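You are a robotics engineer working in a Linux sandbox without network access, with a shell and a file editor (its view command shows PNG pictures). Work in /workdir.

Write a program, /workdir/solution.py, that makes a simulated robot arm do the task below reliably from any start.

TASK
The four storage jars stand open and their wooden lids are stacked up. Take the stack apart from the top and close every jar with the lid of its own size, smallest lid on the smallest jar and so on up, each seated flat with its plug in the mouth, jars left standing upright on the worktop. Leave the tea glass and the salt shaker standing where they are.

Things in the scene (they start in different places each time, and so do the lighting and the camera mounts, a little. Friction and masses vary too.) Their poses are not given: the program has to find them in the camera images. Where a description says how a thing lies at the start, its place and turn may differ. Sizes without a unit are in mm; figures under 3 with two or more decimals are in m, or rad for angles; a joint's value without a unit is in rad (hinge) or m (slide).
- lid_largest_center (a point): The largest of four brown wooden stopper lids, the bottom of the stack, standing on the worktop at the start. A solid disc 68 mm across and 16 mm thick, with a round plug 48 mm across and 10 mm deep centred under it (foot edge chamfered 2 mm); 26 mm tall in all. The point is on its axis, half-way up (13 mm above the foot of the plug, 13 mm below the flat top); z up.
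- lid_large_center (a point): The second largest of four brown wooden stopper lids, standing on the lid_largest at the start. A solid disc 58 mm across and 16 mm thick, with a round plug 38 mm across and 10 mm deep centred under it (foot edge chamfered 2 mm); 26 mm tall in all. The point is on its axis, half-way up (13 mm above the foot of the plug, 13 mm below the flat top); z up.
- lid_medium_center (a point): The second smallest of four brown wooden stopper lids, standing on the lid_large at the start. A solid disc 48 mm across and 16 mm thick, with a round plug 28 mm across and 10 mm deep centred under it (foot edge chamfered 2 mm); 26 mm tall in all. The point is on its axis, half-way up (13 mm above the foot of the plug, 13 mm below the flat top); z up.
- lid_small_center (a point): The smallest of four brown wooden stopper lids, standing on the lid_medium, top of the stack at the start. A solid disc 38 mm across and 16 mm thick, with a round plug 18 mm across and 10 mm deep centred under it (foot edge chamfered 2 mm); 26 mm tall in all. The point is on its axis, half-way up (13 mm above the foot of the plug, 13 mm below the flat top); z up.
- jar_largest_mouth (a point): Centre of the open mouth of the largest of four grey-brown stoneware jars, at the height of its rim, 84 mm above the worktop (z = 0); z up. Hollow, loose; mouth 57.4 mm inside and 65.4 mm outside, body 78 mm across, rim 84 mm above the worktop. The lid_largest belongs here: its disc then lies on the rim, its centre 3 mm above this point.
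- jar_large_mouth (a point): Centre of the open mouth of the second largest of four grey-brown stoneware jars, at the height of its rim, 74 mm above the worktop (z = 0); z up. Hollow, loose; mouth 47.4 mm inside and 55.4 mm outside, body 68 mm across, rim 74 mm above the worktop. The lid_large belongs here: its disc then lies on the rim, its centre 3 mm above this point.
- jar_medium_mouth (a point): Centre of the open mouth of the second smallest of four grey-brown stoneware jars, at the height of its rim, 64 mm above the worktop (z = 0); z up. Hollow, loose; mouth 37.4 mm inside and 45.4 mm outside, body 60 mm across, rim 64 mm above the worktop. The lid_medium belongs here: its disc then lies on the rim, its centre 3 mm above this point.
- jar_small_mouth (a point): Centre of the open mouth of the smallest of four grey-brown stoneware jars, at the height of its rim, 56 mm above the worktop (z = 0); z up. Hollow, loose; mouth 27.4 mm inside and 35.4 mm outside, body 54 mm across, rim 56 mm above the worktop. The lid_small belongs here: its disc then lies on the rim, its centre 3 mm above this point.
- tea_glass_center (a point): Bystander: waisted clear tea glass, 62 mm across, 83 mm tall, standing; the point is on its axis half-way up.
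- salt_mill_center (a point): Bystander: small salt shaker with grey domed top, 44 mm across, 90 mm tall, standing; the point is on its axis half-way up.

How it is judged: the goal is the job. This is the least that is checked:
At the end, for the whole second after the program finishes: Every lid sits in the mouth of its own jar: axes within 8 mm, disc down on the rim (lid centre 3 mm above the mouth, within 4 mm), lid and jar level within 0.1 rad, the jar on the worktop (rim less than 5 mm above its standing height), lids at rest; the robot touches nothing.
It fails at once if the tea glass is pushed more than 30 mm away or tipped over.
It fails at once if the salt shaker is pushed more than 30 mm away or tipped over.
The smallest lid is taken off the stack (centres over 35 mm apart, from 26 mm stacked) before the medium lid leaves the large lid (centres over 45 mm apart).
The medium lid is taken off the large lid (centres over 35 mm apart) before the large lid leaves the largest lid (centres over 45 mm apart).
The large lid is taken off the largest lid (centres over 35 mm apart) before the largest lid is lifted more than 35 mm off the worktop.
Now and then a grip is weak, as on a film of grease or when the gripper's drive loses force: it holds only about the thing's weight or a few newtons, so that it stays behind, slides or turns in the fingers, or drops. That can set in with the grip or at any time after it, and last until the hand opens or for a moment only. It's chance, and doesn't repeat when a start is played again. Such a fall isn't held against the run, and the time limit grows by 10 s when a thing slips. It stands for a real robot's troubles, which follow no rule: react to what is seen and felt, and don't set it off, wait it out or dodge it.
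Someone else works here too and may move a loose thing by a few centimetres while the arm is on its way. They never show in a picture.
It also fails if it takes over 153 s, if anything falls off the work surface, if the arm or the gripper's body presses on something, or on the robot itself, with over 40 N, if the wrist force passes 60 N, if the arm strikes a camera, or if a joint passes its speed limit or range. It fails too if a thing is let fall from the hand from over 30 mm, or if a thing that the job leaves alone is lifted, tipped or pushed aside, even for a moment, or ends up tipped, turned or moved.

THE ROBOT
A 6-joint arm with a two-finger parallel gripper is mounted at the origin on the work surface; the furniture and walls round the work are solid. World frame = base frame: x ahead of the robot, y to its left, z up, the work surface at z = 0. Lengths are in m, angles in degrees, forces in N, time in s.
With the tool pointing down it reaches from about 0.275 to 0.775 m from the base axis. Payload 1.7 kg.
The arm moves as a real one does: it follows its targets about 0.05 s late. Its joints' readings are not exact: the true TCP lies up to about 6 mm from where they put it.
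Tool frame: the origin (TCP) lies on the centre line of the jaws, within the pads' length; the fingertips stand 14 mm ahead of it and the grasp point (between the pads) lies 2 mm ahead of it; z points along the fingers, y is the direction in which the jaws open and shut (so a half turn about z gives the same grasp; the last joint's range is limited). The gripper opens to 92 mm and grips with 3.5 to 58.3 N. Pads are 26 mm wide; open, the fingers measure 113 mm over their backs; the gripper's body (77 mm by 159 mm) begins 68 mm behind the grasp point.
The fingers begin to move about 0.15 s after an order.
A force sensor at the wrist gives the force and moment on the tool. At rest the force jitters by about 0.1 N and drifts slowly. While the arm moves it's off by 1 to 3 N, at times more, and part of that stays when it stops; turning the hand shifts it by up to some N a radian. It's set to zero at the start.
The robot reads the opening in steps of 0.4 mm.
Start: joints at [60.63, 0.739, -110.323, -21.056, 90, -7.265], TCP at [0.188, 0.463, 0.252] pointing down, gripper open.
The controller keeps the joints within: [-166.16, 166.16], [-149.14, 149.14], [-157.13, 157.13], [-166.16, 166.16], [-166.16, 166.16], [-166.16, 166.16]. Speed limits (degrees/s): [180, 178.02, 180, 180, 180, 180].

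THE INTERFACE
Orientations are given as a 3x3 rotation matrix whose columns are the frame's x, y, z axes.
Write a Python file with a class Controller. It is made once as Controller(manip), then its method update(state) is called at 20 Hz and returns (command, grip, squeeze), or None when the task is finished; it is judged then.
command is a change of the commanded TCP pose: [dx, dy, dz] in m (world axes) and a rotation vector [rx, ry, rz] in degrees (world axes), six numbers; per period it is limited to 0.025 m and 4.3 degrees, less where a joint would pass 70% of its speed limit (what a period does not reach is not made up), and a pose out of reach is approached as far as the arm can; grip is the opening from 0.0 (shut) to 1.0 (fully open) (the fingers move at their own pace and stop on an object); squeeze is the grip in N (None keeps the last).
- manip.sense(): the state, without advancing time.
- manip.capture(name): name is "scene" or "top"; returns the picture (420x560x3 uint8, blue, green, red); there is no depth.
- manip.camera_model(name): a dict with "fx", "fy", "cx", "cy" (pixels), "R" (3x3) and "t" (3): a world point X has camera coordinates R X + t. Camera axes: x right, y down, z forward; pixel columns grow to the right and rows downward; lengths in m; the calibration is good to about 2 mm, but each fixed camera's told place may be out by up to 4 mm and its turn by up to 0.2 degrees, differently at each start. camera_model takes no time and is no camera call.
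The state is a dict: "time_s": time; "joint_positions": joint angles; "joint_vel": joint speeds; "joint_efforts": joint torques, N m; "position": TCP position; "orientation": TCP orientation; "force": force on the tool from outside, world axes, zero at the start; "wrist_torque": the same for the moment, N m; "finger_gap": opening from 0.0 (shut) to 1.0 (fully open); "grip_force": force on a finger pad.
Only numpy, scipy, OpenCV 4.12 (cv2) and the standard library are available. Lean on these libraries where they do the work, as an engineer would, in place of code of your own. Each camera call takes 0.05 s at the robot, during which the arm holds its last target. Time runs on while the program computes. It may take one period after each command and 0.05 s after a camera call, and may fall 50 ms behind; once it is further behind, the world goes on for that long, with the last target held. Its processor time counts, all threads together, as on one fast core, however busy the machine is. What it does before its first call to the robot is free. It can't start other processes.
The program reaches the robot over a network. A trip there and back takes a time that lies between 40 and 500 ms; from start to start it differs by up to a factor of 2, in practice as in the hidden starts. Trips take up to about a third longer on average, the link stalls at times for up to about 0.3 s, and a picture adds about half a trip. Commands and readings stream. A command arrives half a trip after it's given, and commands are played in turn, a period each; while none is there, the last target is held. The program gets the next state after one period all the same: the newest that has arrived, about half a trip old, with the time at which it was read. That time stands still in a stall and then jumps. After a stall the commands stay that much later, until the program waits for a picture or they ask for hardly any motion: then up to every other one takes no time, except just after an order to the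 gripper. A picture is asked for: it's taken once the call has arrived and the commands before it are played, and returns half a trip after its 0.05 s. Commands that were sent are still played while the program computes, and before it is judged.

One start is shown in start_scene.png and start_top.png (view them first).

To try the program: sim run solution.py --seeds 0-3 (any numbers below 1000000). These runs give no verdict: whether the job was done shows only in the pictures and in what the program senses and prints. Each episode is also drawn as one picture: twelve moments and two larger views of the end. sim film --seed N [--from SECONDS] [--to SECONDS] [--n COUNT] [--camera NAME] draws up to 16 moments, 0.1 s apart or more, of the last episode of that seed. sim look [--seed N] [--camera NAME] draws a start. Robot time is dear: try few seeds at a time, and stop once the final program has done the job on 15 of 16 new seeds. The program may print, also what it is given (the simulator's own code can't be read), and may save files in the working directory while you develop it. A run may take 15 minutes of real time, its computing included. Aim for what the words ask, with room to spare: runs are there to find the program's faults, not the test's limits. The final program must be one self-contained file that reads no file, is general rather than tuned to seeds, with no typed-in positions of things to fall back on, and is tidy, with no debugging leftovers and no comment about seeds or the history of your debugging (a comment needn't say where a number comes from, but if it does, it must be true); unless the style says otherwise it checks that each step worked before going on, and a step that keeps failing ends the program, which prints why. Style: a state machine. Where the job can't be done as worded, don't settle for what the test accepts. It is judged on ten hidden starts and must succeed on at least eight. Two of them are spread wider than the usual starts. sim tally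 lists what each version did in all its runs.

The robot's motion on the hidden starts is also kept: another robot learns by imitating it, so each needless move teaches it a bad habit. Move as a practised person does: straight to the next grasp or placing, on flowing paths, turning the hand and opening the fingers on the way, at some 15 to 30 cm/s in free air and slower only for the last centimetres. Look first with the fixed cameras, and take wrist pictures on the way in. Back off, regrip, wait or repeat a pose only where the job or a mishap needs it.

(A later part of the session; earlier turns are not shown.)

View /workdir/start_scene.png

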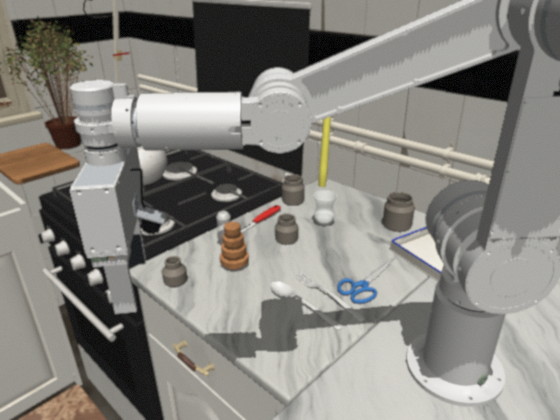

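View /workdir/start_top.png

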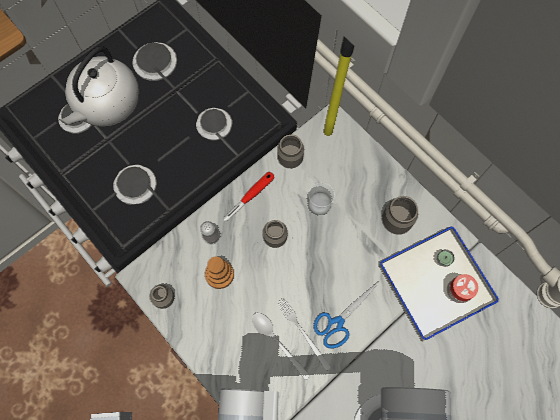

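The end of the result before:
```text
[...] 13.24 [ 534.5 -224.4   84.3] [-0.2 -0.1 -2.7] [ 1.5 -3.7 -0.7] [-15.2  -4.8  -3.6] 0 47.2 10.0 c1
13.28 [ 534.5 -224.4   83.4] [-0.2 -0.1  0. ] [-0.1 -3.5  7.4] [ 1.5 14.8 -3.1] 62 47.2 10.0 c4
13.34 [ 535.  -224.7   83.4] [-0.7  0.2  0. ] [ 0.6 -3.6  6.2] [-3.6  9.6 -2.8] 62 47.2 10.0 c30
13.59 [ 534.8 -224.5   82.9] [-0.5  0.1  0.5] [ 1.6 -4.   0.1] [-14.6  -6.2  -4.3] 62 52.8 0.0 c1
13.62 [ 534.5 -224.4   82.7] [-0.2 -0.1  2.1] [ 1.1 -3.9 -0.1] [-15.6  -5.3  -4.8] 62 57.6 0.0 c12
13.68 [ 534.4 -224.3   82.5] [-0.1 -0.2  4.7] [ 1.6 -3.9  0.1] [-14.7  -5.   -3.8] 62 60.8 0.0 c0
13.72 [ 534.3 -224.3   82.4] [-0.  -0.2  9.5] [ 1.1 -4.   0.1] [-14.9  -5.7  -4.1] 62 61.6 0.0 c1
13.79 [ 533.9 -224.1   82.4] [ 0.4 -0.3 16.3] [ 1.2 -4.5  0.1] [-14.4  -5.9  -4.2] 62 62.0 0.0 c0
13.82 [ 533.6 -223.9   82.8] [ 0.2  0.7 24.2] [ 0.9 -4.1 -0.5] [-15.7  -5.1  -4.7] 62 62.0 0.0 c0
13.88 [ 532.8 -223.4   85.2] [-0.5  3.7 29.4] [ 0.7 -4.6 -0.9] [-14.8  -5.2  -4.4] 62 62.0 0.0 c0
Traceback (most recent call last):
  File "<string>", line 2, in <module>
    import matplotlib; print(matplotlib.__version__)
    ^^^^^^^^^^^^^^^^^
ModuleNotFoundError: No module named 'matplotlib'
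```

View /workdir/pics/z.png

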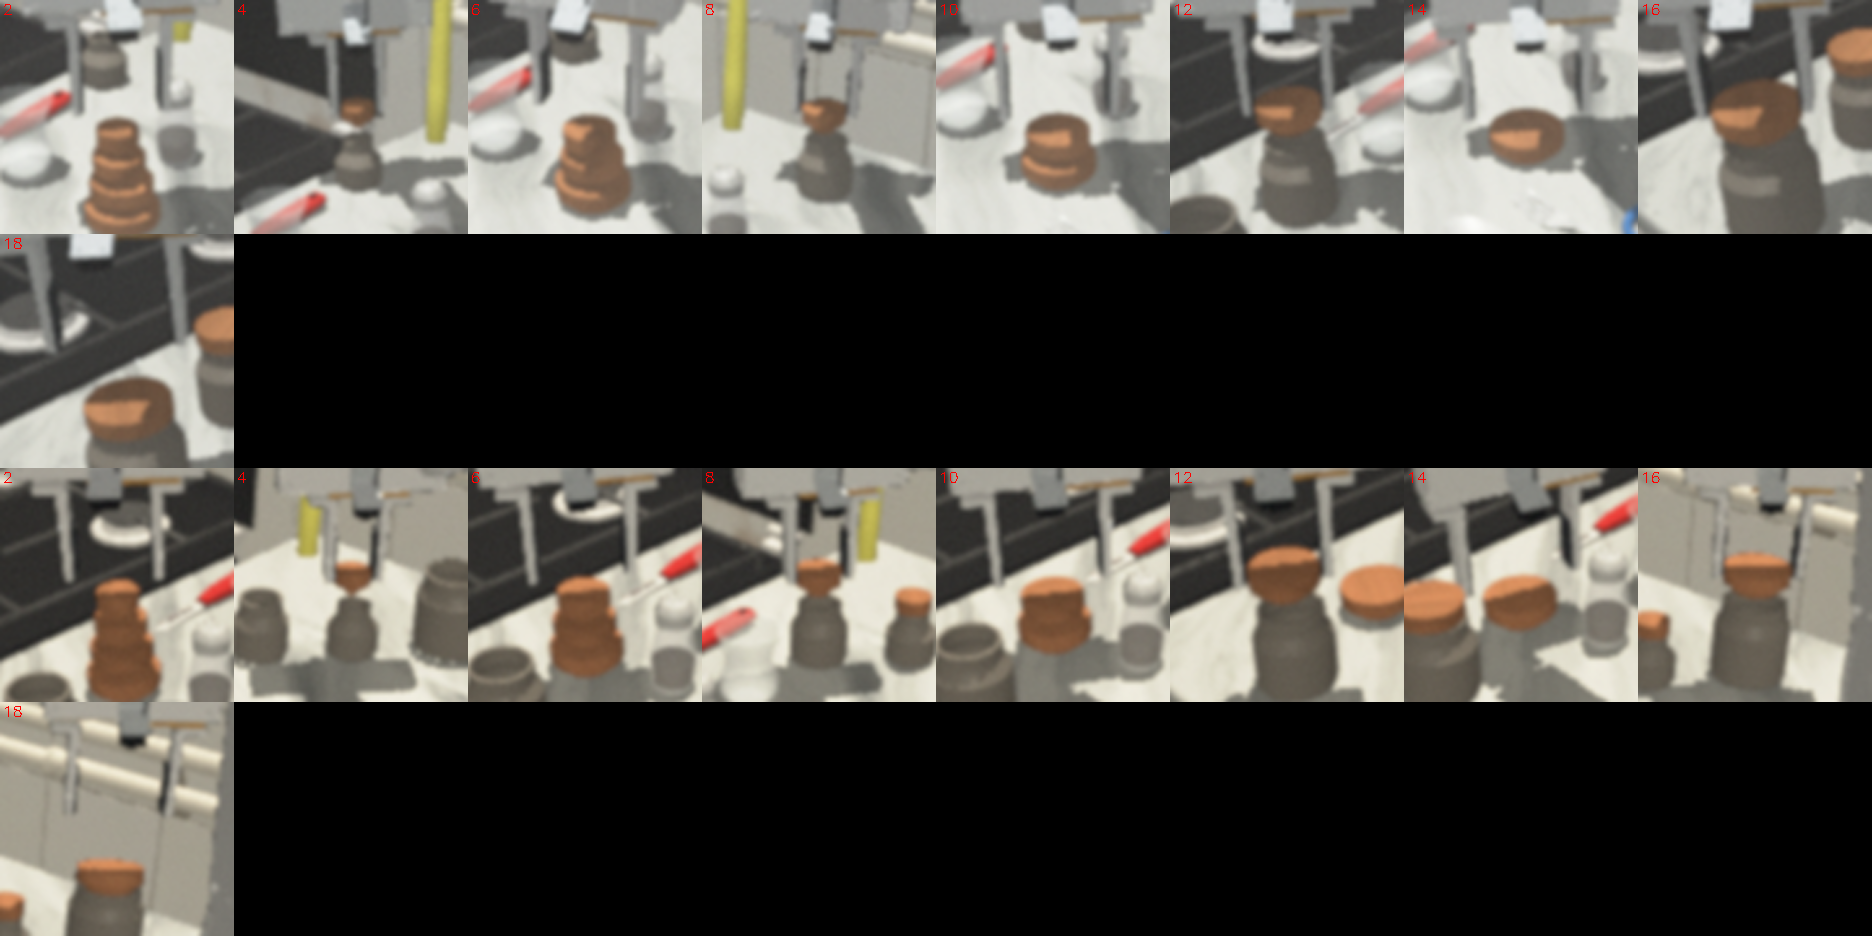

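```bash
cd /workdir; cat > lg.py <<'E'
import pickle,numpy as np,sys
np.set_printoptions(precision=1,suppress=True,linewidth=200)
d=pickle.load(open(f'/workdir/data/r_{sys.argv[1]}.pkl','rb'))
for st,p,g,c in d['log']:
    if float(sys.argv[2])<st['time_s']<float(sys.argv[3]): print(f"{st['time_s']:.2f}",st['position']*1000,(p-st['position'])*1000,st['force'],st['wrist_torque']*100,f"{g*1000:.0f} {st['finger_gap']*92:.1f} {st['grip_force']:.1f} c{c*1000:.0f}")
E
python3 lg.py 81437250 23.6 25.7; echo; python3 lg.py 77206125 23.5 24.9; echo;  python3 lg.py 77206125 6.2 7.4; sim tally
python3 - <<'E'
import pickle,numpy as np
from scipy.optimize import least_squares
from scipy import signal
d=pickle.load(open('/workdir/data/r_81437250.pkl','rb'))
L=d['log']; t=np.array([l[0]['time_s'] for l in L]); P=np.array([l[0]['position'] for l in L]); C=np.array([l[1] for l in L])
# one uninterrupted flight
for a,b in ((3.9,5.72),(7.85,9.62),(10.55,12.38),(21.5,23.5)):
  m=(t>a)&(t<b); tt=t[m]; tc=tt[0]+np.arange(m.sum())*.05; tc+=np.mean(tt-tc); T=np.arange(tc[0],tc[-1]+.1,.005)
  for ax in range(3):
    def sim(q):
        w,z,dl,k=q; u=np.interp(T-dl,tc,C[m,ax])-C[m,ax][0]
        return np.interp(tt,T,signal.lsim(([k*2*z*w,w*w],[1,2*z*w,w*w]),u,T-T[0])[1])+C[m,ax][0]-P[m,ax]
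    r=least_squares(sim,[12,.5,.15,.8]); print(ax,r.x.round(2),(np.std(r.fun)*1000).round(2))
E
```

View /workdir/pics/film_18_1.png

```text
23.72 [425.7 301.3 120.1] [ 1.  -0.6  0.5] [ 1.7 -2.8 -0.1] [-11.2  -7.5  -2.9] 0 67.2 10.0 c0
23.77 [425.7 301.4 120.3] [ 0.8 -1.  -1.4] [ 1.8 -2.7 -0.1] [-11.8  -5.8  -2.9] 0 67.2 10.0 c0
23.81 [425.9 301.5 120.5] [ 0.5 -1.3 -3.4] [ 2.3 -2.8 -0.4] [-11.1  -6.8  -3.1] 0 67.2 10.0 c0
23.87 [426.3 301.7 121. ] [ 0.  -1.6 -5.6] [ 1.9 -2.8 -0.3] [-11.1  -6.6  -3.5] 0 67.2 10.0 c0
23.93 [426.6 301.9 121.3] [-0.3 -1.9 -7.6] [ 2.1 -3.2 -0.4] [-11.8  -6.5  -3.4] 0 67.2 10.0 c0
23.97 [426.7 301.9 121.1] [-0.5 -2.1 -9.2] [ 2.2 -3.   0. ] [-11.8  -7.7  -3.2] 0 67.2 10.0 c0
24.00 [426.7 301.9 120.4] [ -0.5  -2.1 -10.2] [ 1.6 -3.   0.1] [-11.5  -6.4  -3.9] 0 67.2 10.0 c1
24.06 [426.4 301.6 118.1] [-0.2 -1.8 -9.6] [ 1.6 -2.5 -0.9] [-11.2  -6.3  -3.7] 0 67.2 10.0 c0
24.06 [426.4 301.6 118.1] [ -0.2  -1.8 -11.4] [ 1.6 -2.5 -0.9] [-11.2  -6.3  -3.7] 0 67.2 10.0 c0
24.06 [426.4 301.6 118.1] [ -0.2  -1.8 -13.1] [ 1.6 -2.5 -0.9] [-11.2  -6.3  -3.7] 0 67.2 10.0 c0
24.06 [426.4 301.6 118.1] [ -0.2  -1.8 -14. ] [ 1.6 -2.5 -0.9] [-11.2  -6.3  -3.7] 0 67.2 10.0 c0
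24.06 [426.4 301.6 118.1] [ -0.2  -1.8 -14.8] [ 1.6 -2.5 -0.9] [-11.2  -6.3  -3.7] 0 67.2 10.0 c0
24.32 [425.7 300.  109.7] [ 0.5 -0.2 -6.8] [ 1.9 -2.9 -0.2] [-12.   -7.4  -3.9] 0 67.2 10.0 c0
24.37 [425.8 299.9 109.7] [ 0.4 -0.2 -7.1] [ 1.7 -2.9 -0.5] [-12.7  -5.8  -3.8] 0 67.2 10.0 c0
24.42 [426.3 300.2 110. ] [-0.1 -0.4 -8. ] [ 1.9 -3.1  0.3] [-10.5  -7.2  -3.6] 0 67.2 10.0 c0
24.47 [427.  300.5 109.5] [-0.8 -0.7 -8.1] [ 1.6 -3.2  0.5] [-10.6  -7.3  -2.9] 0 67.2 10.0 c0
24.50 [427.1 300.5 108.4] [-0.9 -0.7 -7.5] [ 1.8 -3.5 -0. ] [-11.5  -8.   -3.1] 0 67.2 10.0 c0
24.50 [427.1 300.5 108.4] [-0.9 -0.7 -8.1] [ 1.8 -3.5 -0. ] [-11.5  -8.   -3.1] 0 67.2 10.0 c0
24.62 [426.1 299.9 103.6] [ 0.1 -0.1 -4. ] [ 2.2 -2.5  0.2] [-8.6 -5.3 -2.7] 0 67.2 10.0 c0
24.68 [426.1 299.9 102.9] [ 0.1 -0.1 -3.8] [ 1.7 -2.9  1. ] [-13.2  -2.4  -3.5] 0 67.2 10.0 c0
24.72 [426.2 300.  102.9] [-0.  -0.2 -4.4] [ 1.3 -3.   0.5] [-12.7  -3.5  -3.3] 0 67.2 10.0 c0
24.75 [426.3 300.  102.9] [-0.1 -0.3 -5. ] [ 1.5 -3.   0.1] [-11.2  -5.7  -3.5] 0 67.2 10.0 c0
24.82 [426.6 300.2 102.7] [-0.4 -0.4 -5.1] [ 1.4 -3.   0.9] [-13.4  -3.4  -3.8] 0 67.2 10.0 c0
24.86 [426.7 300.2 102.3] [-0.5 -0.4 -5.1] [ 2.1 -2.9  1. ] [-14.   -5.7  -4. ] 0 67.2 10.0 c0
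24.92 [426.6 300.2 101.5] [-0.4 -0.4 -4.2] [ 2.1 -2.6  0.9] [-7.2 -9.7 -3.4] 0 67.2 10.0 c0
24.97 [426.6 300.1 100.7] [-0.4 -0.4 -3.5] [ 1.7 -2.5  1. ] [-6.7 -9.9 -3.2] 0 67.2 10.0 c0
25.02 [426.5 300.1  99.9] [-0.3 -0.3 -2.6] [ 2.3 -2.8  0.6] [ -7.1 -10.   -2.6] 0 67.2 10.0 c0
25.07 [426.4 300.1  99.2] [-0.2 -0.3 -2. ] [ 2.3 -2.7  0.9] [-6.9 -9.8 -3.6] 0 67.2 10.0 c0
25.12 [426.4 300.   98.6] [-0.2 -0.3 -1.3] [ 1.9 -2.8  0.8] [-5.9 -9.9 -3.3] 0 67.2 10.0 c0
25.16 [426.3 300.   98.2] [-0.1 -0.3 -0.9] [ 2.  -3.   1.1] [-6.4 -9.7 -3.8] 0 67.2 10.0 c0
25.21 [426.3 300.   97.7] [-0.1 -0.2  0. ] [ 2.3 -2.8  1.2] [-7.8 -9.4 -3.2] 82 67.2 10.0 c2
25.27 [426.2 300.   97.5] [-0.  -0.2  0.2] [ 2.  -2.7  0.9] [-9.4 -9.9 -3.6] 82 67.2 10.0 c25
25.55 [426.2 299.9  97.5] [-0.  -0.2  0.3] [ 1.9 -3.1 -0.1] [-10.9  -6.8  -3.3] 82 74.4 0.0 c0
25.59 [426.2 299.9  97.5] [-0.  -0.2  1.7] [ 2.  -2.9  0.2] [-11.   -7.2  -3.1] 82 78.9 0.0 c3
25.65 [426.2 299.9  97.5] [-0.  -0.2  4.3] [ 1.9 -2.9  0. ] [-11.6  -6.4  -2.8] 82 81.3 0.0 c0
25.69 [426.2 299.9  97.5] [-0.  -0.2  9.2] [ 1.8 -2.9  0.1] [-11.6  -6.6  -3.9] 82 81.7 0.0 c0

23.55 [ 465.3 -229.4  136.1] [ -3.1  -3.9 -15.6] [-2.8 -0.7  0.4] [-11.2   2.4  -2.7] 0 67.2 10.0 c38
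23.81 [ 462.9 -232.   120.8] [-0.9 -1.  -1.1] [-2.3  0.3 -0.1] [-1.8  0.6 -2.6] 0 67.2 10.0 c0
23.86 [ 462.9 -232.   120.9] [-1.4 -0.5 -2.5] [-2.5  0.7 -0.2] [-1.9  0.2 -3.3] 0 67.2 10.0 c0
23.92 [ 463.1 -232.2  121.1] [-1.9  0.  -4.3] [-2.5  0.3 -0.3] [-1.   0.7 -2.7] 0 67.2 10.0 c0
23.97 [ 463.1 -232.5  121.2] [-2.2  0.6 -6. ] [-2.  1.  0.] [-1.1  0.3 -2.2] 0 67.2 10.0 c0
24.01 [ 462.9 -232.5  121.1] [-2.3  0.9 -7.6] [-2.2  1.  -0.3] [-1.7  0.9 -2.3] 0 67.2 10.0 c0
24.07 [ 462.6 -232.3  120.5] [-2.1  0.9 -8.6] [-2.5  0.9 -0.2] [-0.8  1.  -2.6] 0 67.2 10.0 c0
24.12 [ 462.1 -232.   119. ] [-1.7  0.7 -8.8] [-2.6  0.6 -0.1] [-1.2  0.7 -2. ] 0 67.2 10.0 c0
24.16 [ 461.6 -231.7  117.3] [-1.3  0.5 -8.7] [-2.9  0.7  0.2] [-0.3  1.3 -2.4] 0 67.2 10.0 c0
24.21 [ 461.  -231.3  115. ] [-0.8  0.2 -8.1] [-2.6  0.3  0.4] [-1.5  1.8 -3. ] 0 67.2 10.0 c0
24.25 [ 460.7 -231.1  113.2] [-0.5  0.  -8. ] [-2.   0.4  0.4] [-1.8  1.3 -2.3] 0 67.2 10.0 c0
24.31 [ 460.5 -231.   111. ] [-0.3 -0.1 -7.3] [-1.8  0.1 -0.1] [-0.1  0.7 -2.7] 0 67.2 10.0 c0
24.37 [ 460.7 -231.2  109.4] [-0.6  0.1  0. ] [-1.2 -0.7  3.1] [-20.7 -15.5  -1.8] 82 67.2 10.0 c4
24.40 [ 461.1 -231.5  108.8] [-0.9  0.4  0.6] [-1.5 -1.   3.3] [-25.4 -11.6  -1.3] 82 67.2 10.0 c22
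24.65 [ 459.4 -230.4  107.8] [ 0.8 -0.7  1.6] [-2.4  1.2  0.1] [-1.5 -0.1 -1.9] 82 70.4 0.0 c0
24.71 [ 459.5 -230.4  108.1] [ 0.7 -0.7  2.7] [-2.4  0.8 -0.1] [-1.4  1.1 -2.4] 82 78.5 0.0 c0
24.76 [ 459.5 -230.4  108.1] [ 0.7 -0.7  5.3] [-2.2  0.7  0. ] [-0.6  1.4 -2. ] 82 80.9 0.0 c0
24.81 [ 459.5 -230.4  108.1] [ 0.7 -0.7 10.2] [-2.2  0.7  0.1] [-0.4  1.6 -2.4] 82 81.7 0.0 c0
24.86 [ 459.3 -230.3  108.3] [ 0.9 -0.8 17. ] [-2.1  0.6  0. ] [-2.5 -0.8 -1.7] 82 81.7 0.0 c0

6.24 [ 503.7 -137.4   87.4] [-1.  -0.2 -7.5] [-2.6  1.1  0.2] [-1.3  1.6 -2. ] 0 37.2 10.0 c0
6.29 [ 503.2 -137.3   85.1] [-0.5 -0.3 -6.9] [-2.   0.3 -0.4] [-0.9  1.9 -2.2] 0 37.2 10.0 c0
6.34 [ 502.9 -137.3   83.2] [-0.3 -0.3 -6.5] [-3.   0.6 -0.7] [-0.9  0.4 -2.2] 0 37.2 10.0 c0
6.39 [ 502.8 -137.4   81.4] [-0.2 -0.2 -6.3] [-2.5  0.8 -0.3] [-0.7  1.3 -2.4] 0 37.2 10.0 c0
6.44 [ 502.8 -137.4   79.8] [-0.2 -0.2 -5.5] [-2.   0.7 -0.3] [-1.6  0.6 -2.1] 0 37.2 10.0 c0
6.48 [ 502.8 -137.4   78.5] [-0.2 -0.2 -5. ] [-2.3  0.3 -0.7] [-0.3 -0.2 -1.6] 0 37.2 10.0 c0
6.53 [ 502.8 -137.4   77.1] [-0.2 -0.2 -4. ] [-2.   0.2 -0.1] [-0.7  1.2 -1.6] 0 37.2 10.0 c0
6.58 [ 502.7 -137.4   75.3] [-0.1 -0.2 -2.5] [-2.6  0.5 -0. ] [-1.1 -0.1 -2.1] 0 37.2 10.0 c0
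6.62 [ 502.5 -137.3   74.2] [ 0.1 -0.3 -2. ] [-2.1  0.6 -0.6] [-0.1  1.2 -1.8] 0 37.2 10.0 c1
6.69 [ 502.5 -137.3   73.3] [ 0.1 -0.3 -1.7] [-2.6  0.2  0.1] [-0.5  0.9 -2. ] 0 37.2 10.0 c0
6.74 [ 502.6 -137.3   73.1] [ 0.1 -0.3 -2.1] [-2.3  0.3 -0.1] [-1.   0.8 -2.3] 0 37.2 10.0 c0
6.78 [ 502.7 -137.4   73.1] [-0.1 -0.2 -2.6] [-2.6  0.6 -0.2] [-0.3  1.4 -2.4] 0 37.2 10.0 c1
6.84 [ 502.9 -137.5   73. ] [-0.3 -0.1 -3.1] [-2.4  0.7 -0.4] [-0.4  0.6 -2.1] 0 37.2 10.0 c0
6.88 [ 503.  -137.5   72.8] [-0.4 -0.1 -3.5] [-2.7  0.7  2.2] [ 4.6 10.5 -0.5] 0 37.2 10.0 c0
6.94 [ 503.4 -137.7   72.6] [-0.8  0.1  0. ] [-3.9  1.2  7.1] [14.5 26.6 -1. ] 52 37.2 10.0 c3
6.97 [ 503.7 -137.8   72.6] [-1.1  0.2  0. ] [-4.8  1.3 10. ] [18.6 39.6 -0.5] 52 37.2 10.0 c29
7.24 [ 503.1 -137.5   72.3] [-0.5 -0.1  0.3] [-2.2  0.1  0.2] [-0.8 -0.3 -2.1] 52 41.6 0.0 c0
7.27 [ 502.9 -137.4   72.1] [-0.3 -0.2  0.6] [-2.4  0.  -0.5] [-1.   2.8 -2.3] 52 45.6 0.0 c0
7.33 [ 502.6 -137.4   71.8] [-0.  -0.2  2.2] [-2.5  0.4  0.1] [-1.5  0.5 -2.4] 52 50.4 0.0 c13
7.39 [ 502.5 -137.3   71.7] [ 0.1 -0.3  4.9] [-2.5  0.2  0. ] [-1.3  1.1 -1.5] 52 51.6 0.0 c0
version 1, probe.py: 16 runs, on seeds 0-15; peak wrist force 0 N, highest fall 0 mm, largest shift of a thing to be left alone 3 mm
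version 2, dev.py: 2 runs, on seeds 0-1; peak wrist force 14 N, highest fall 0 mm, largest shift of a thing to be left alone 2 mm
The program as it stands hasn't run.
0 [7.7714e+02 1.4190e+01 2.3000e-01 2.1900e+00] 0.83
1 [ 3.67 27.08  0.2   0.98] 0.56
2 [10.57 17.33  0.22  1.18] 0.9
0 [20.65  1.29  0.15  0.28] 1.99
1 [19.28  1.27  0.15  0.29] 1.11
2 [22.27  0.11  0.24  4.08] 1.22
0 [1.1450e+01 2.9236e+02 1.9000e-01 1.0200e+00] 1.08
1 [  4.23 146.09   0.2    1.  ] 0.59
2 [27.64 18.33  0.22  1.11] 0.88
0 [13.91  0.29  0.33 -4.63] 1.19
1 [1.373e+01 6.700e-01 2.800e-01 1.000e-02] 0.71
2 [ 1.933e+01 -1.000e-02  2.100e-01  4.800e-01] 3.1
scipy/optimize/_lsq/trf.py:527: RuntimeWarning: overflow encountered in dot
  cost_new = 0.5 * np.dot(f_new, f_new)
scipy/signal/_ltisys.py:1970: RuntimeWarning: overflow encountered in matmul
  xout[i] = xout[i-1] @ Ad + U[i-1] @ Bd0 + U[i] @ Bd1
scipy/signal/_ltisys.py:1970: RuntimeWarning: invalid value encountered in matmul
  xout[i] = xout[i-1] @ Ad + U[i-1] @ Bd0 + U[i] @ Bd1
scipy/signal/_ltisys.py:1972: RuntimeWarning: overflow encountered in matmul
  yout = squeeze(xout @ C.T) + squeeze(U @ D.T)
scipy/signal/_ltisys.py:1972: RuntimeWarning: invalid value encountered in matmul
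  yout = squeeze(xout @ C.T) + squeeze(U @ D.T)
```

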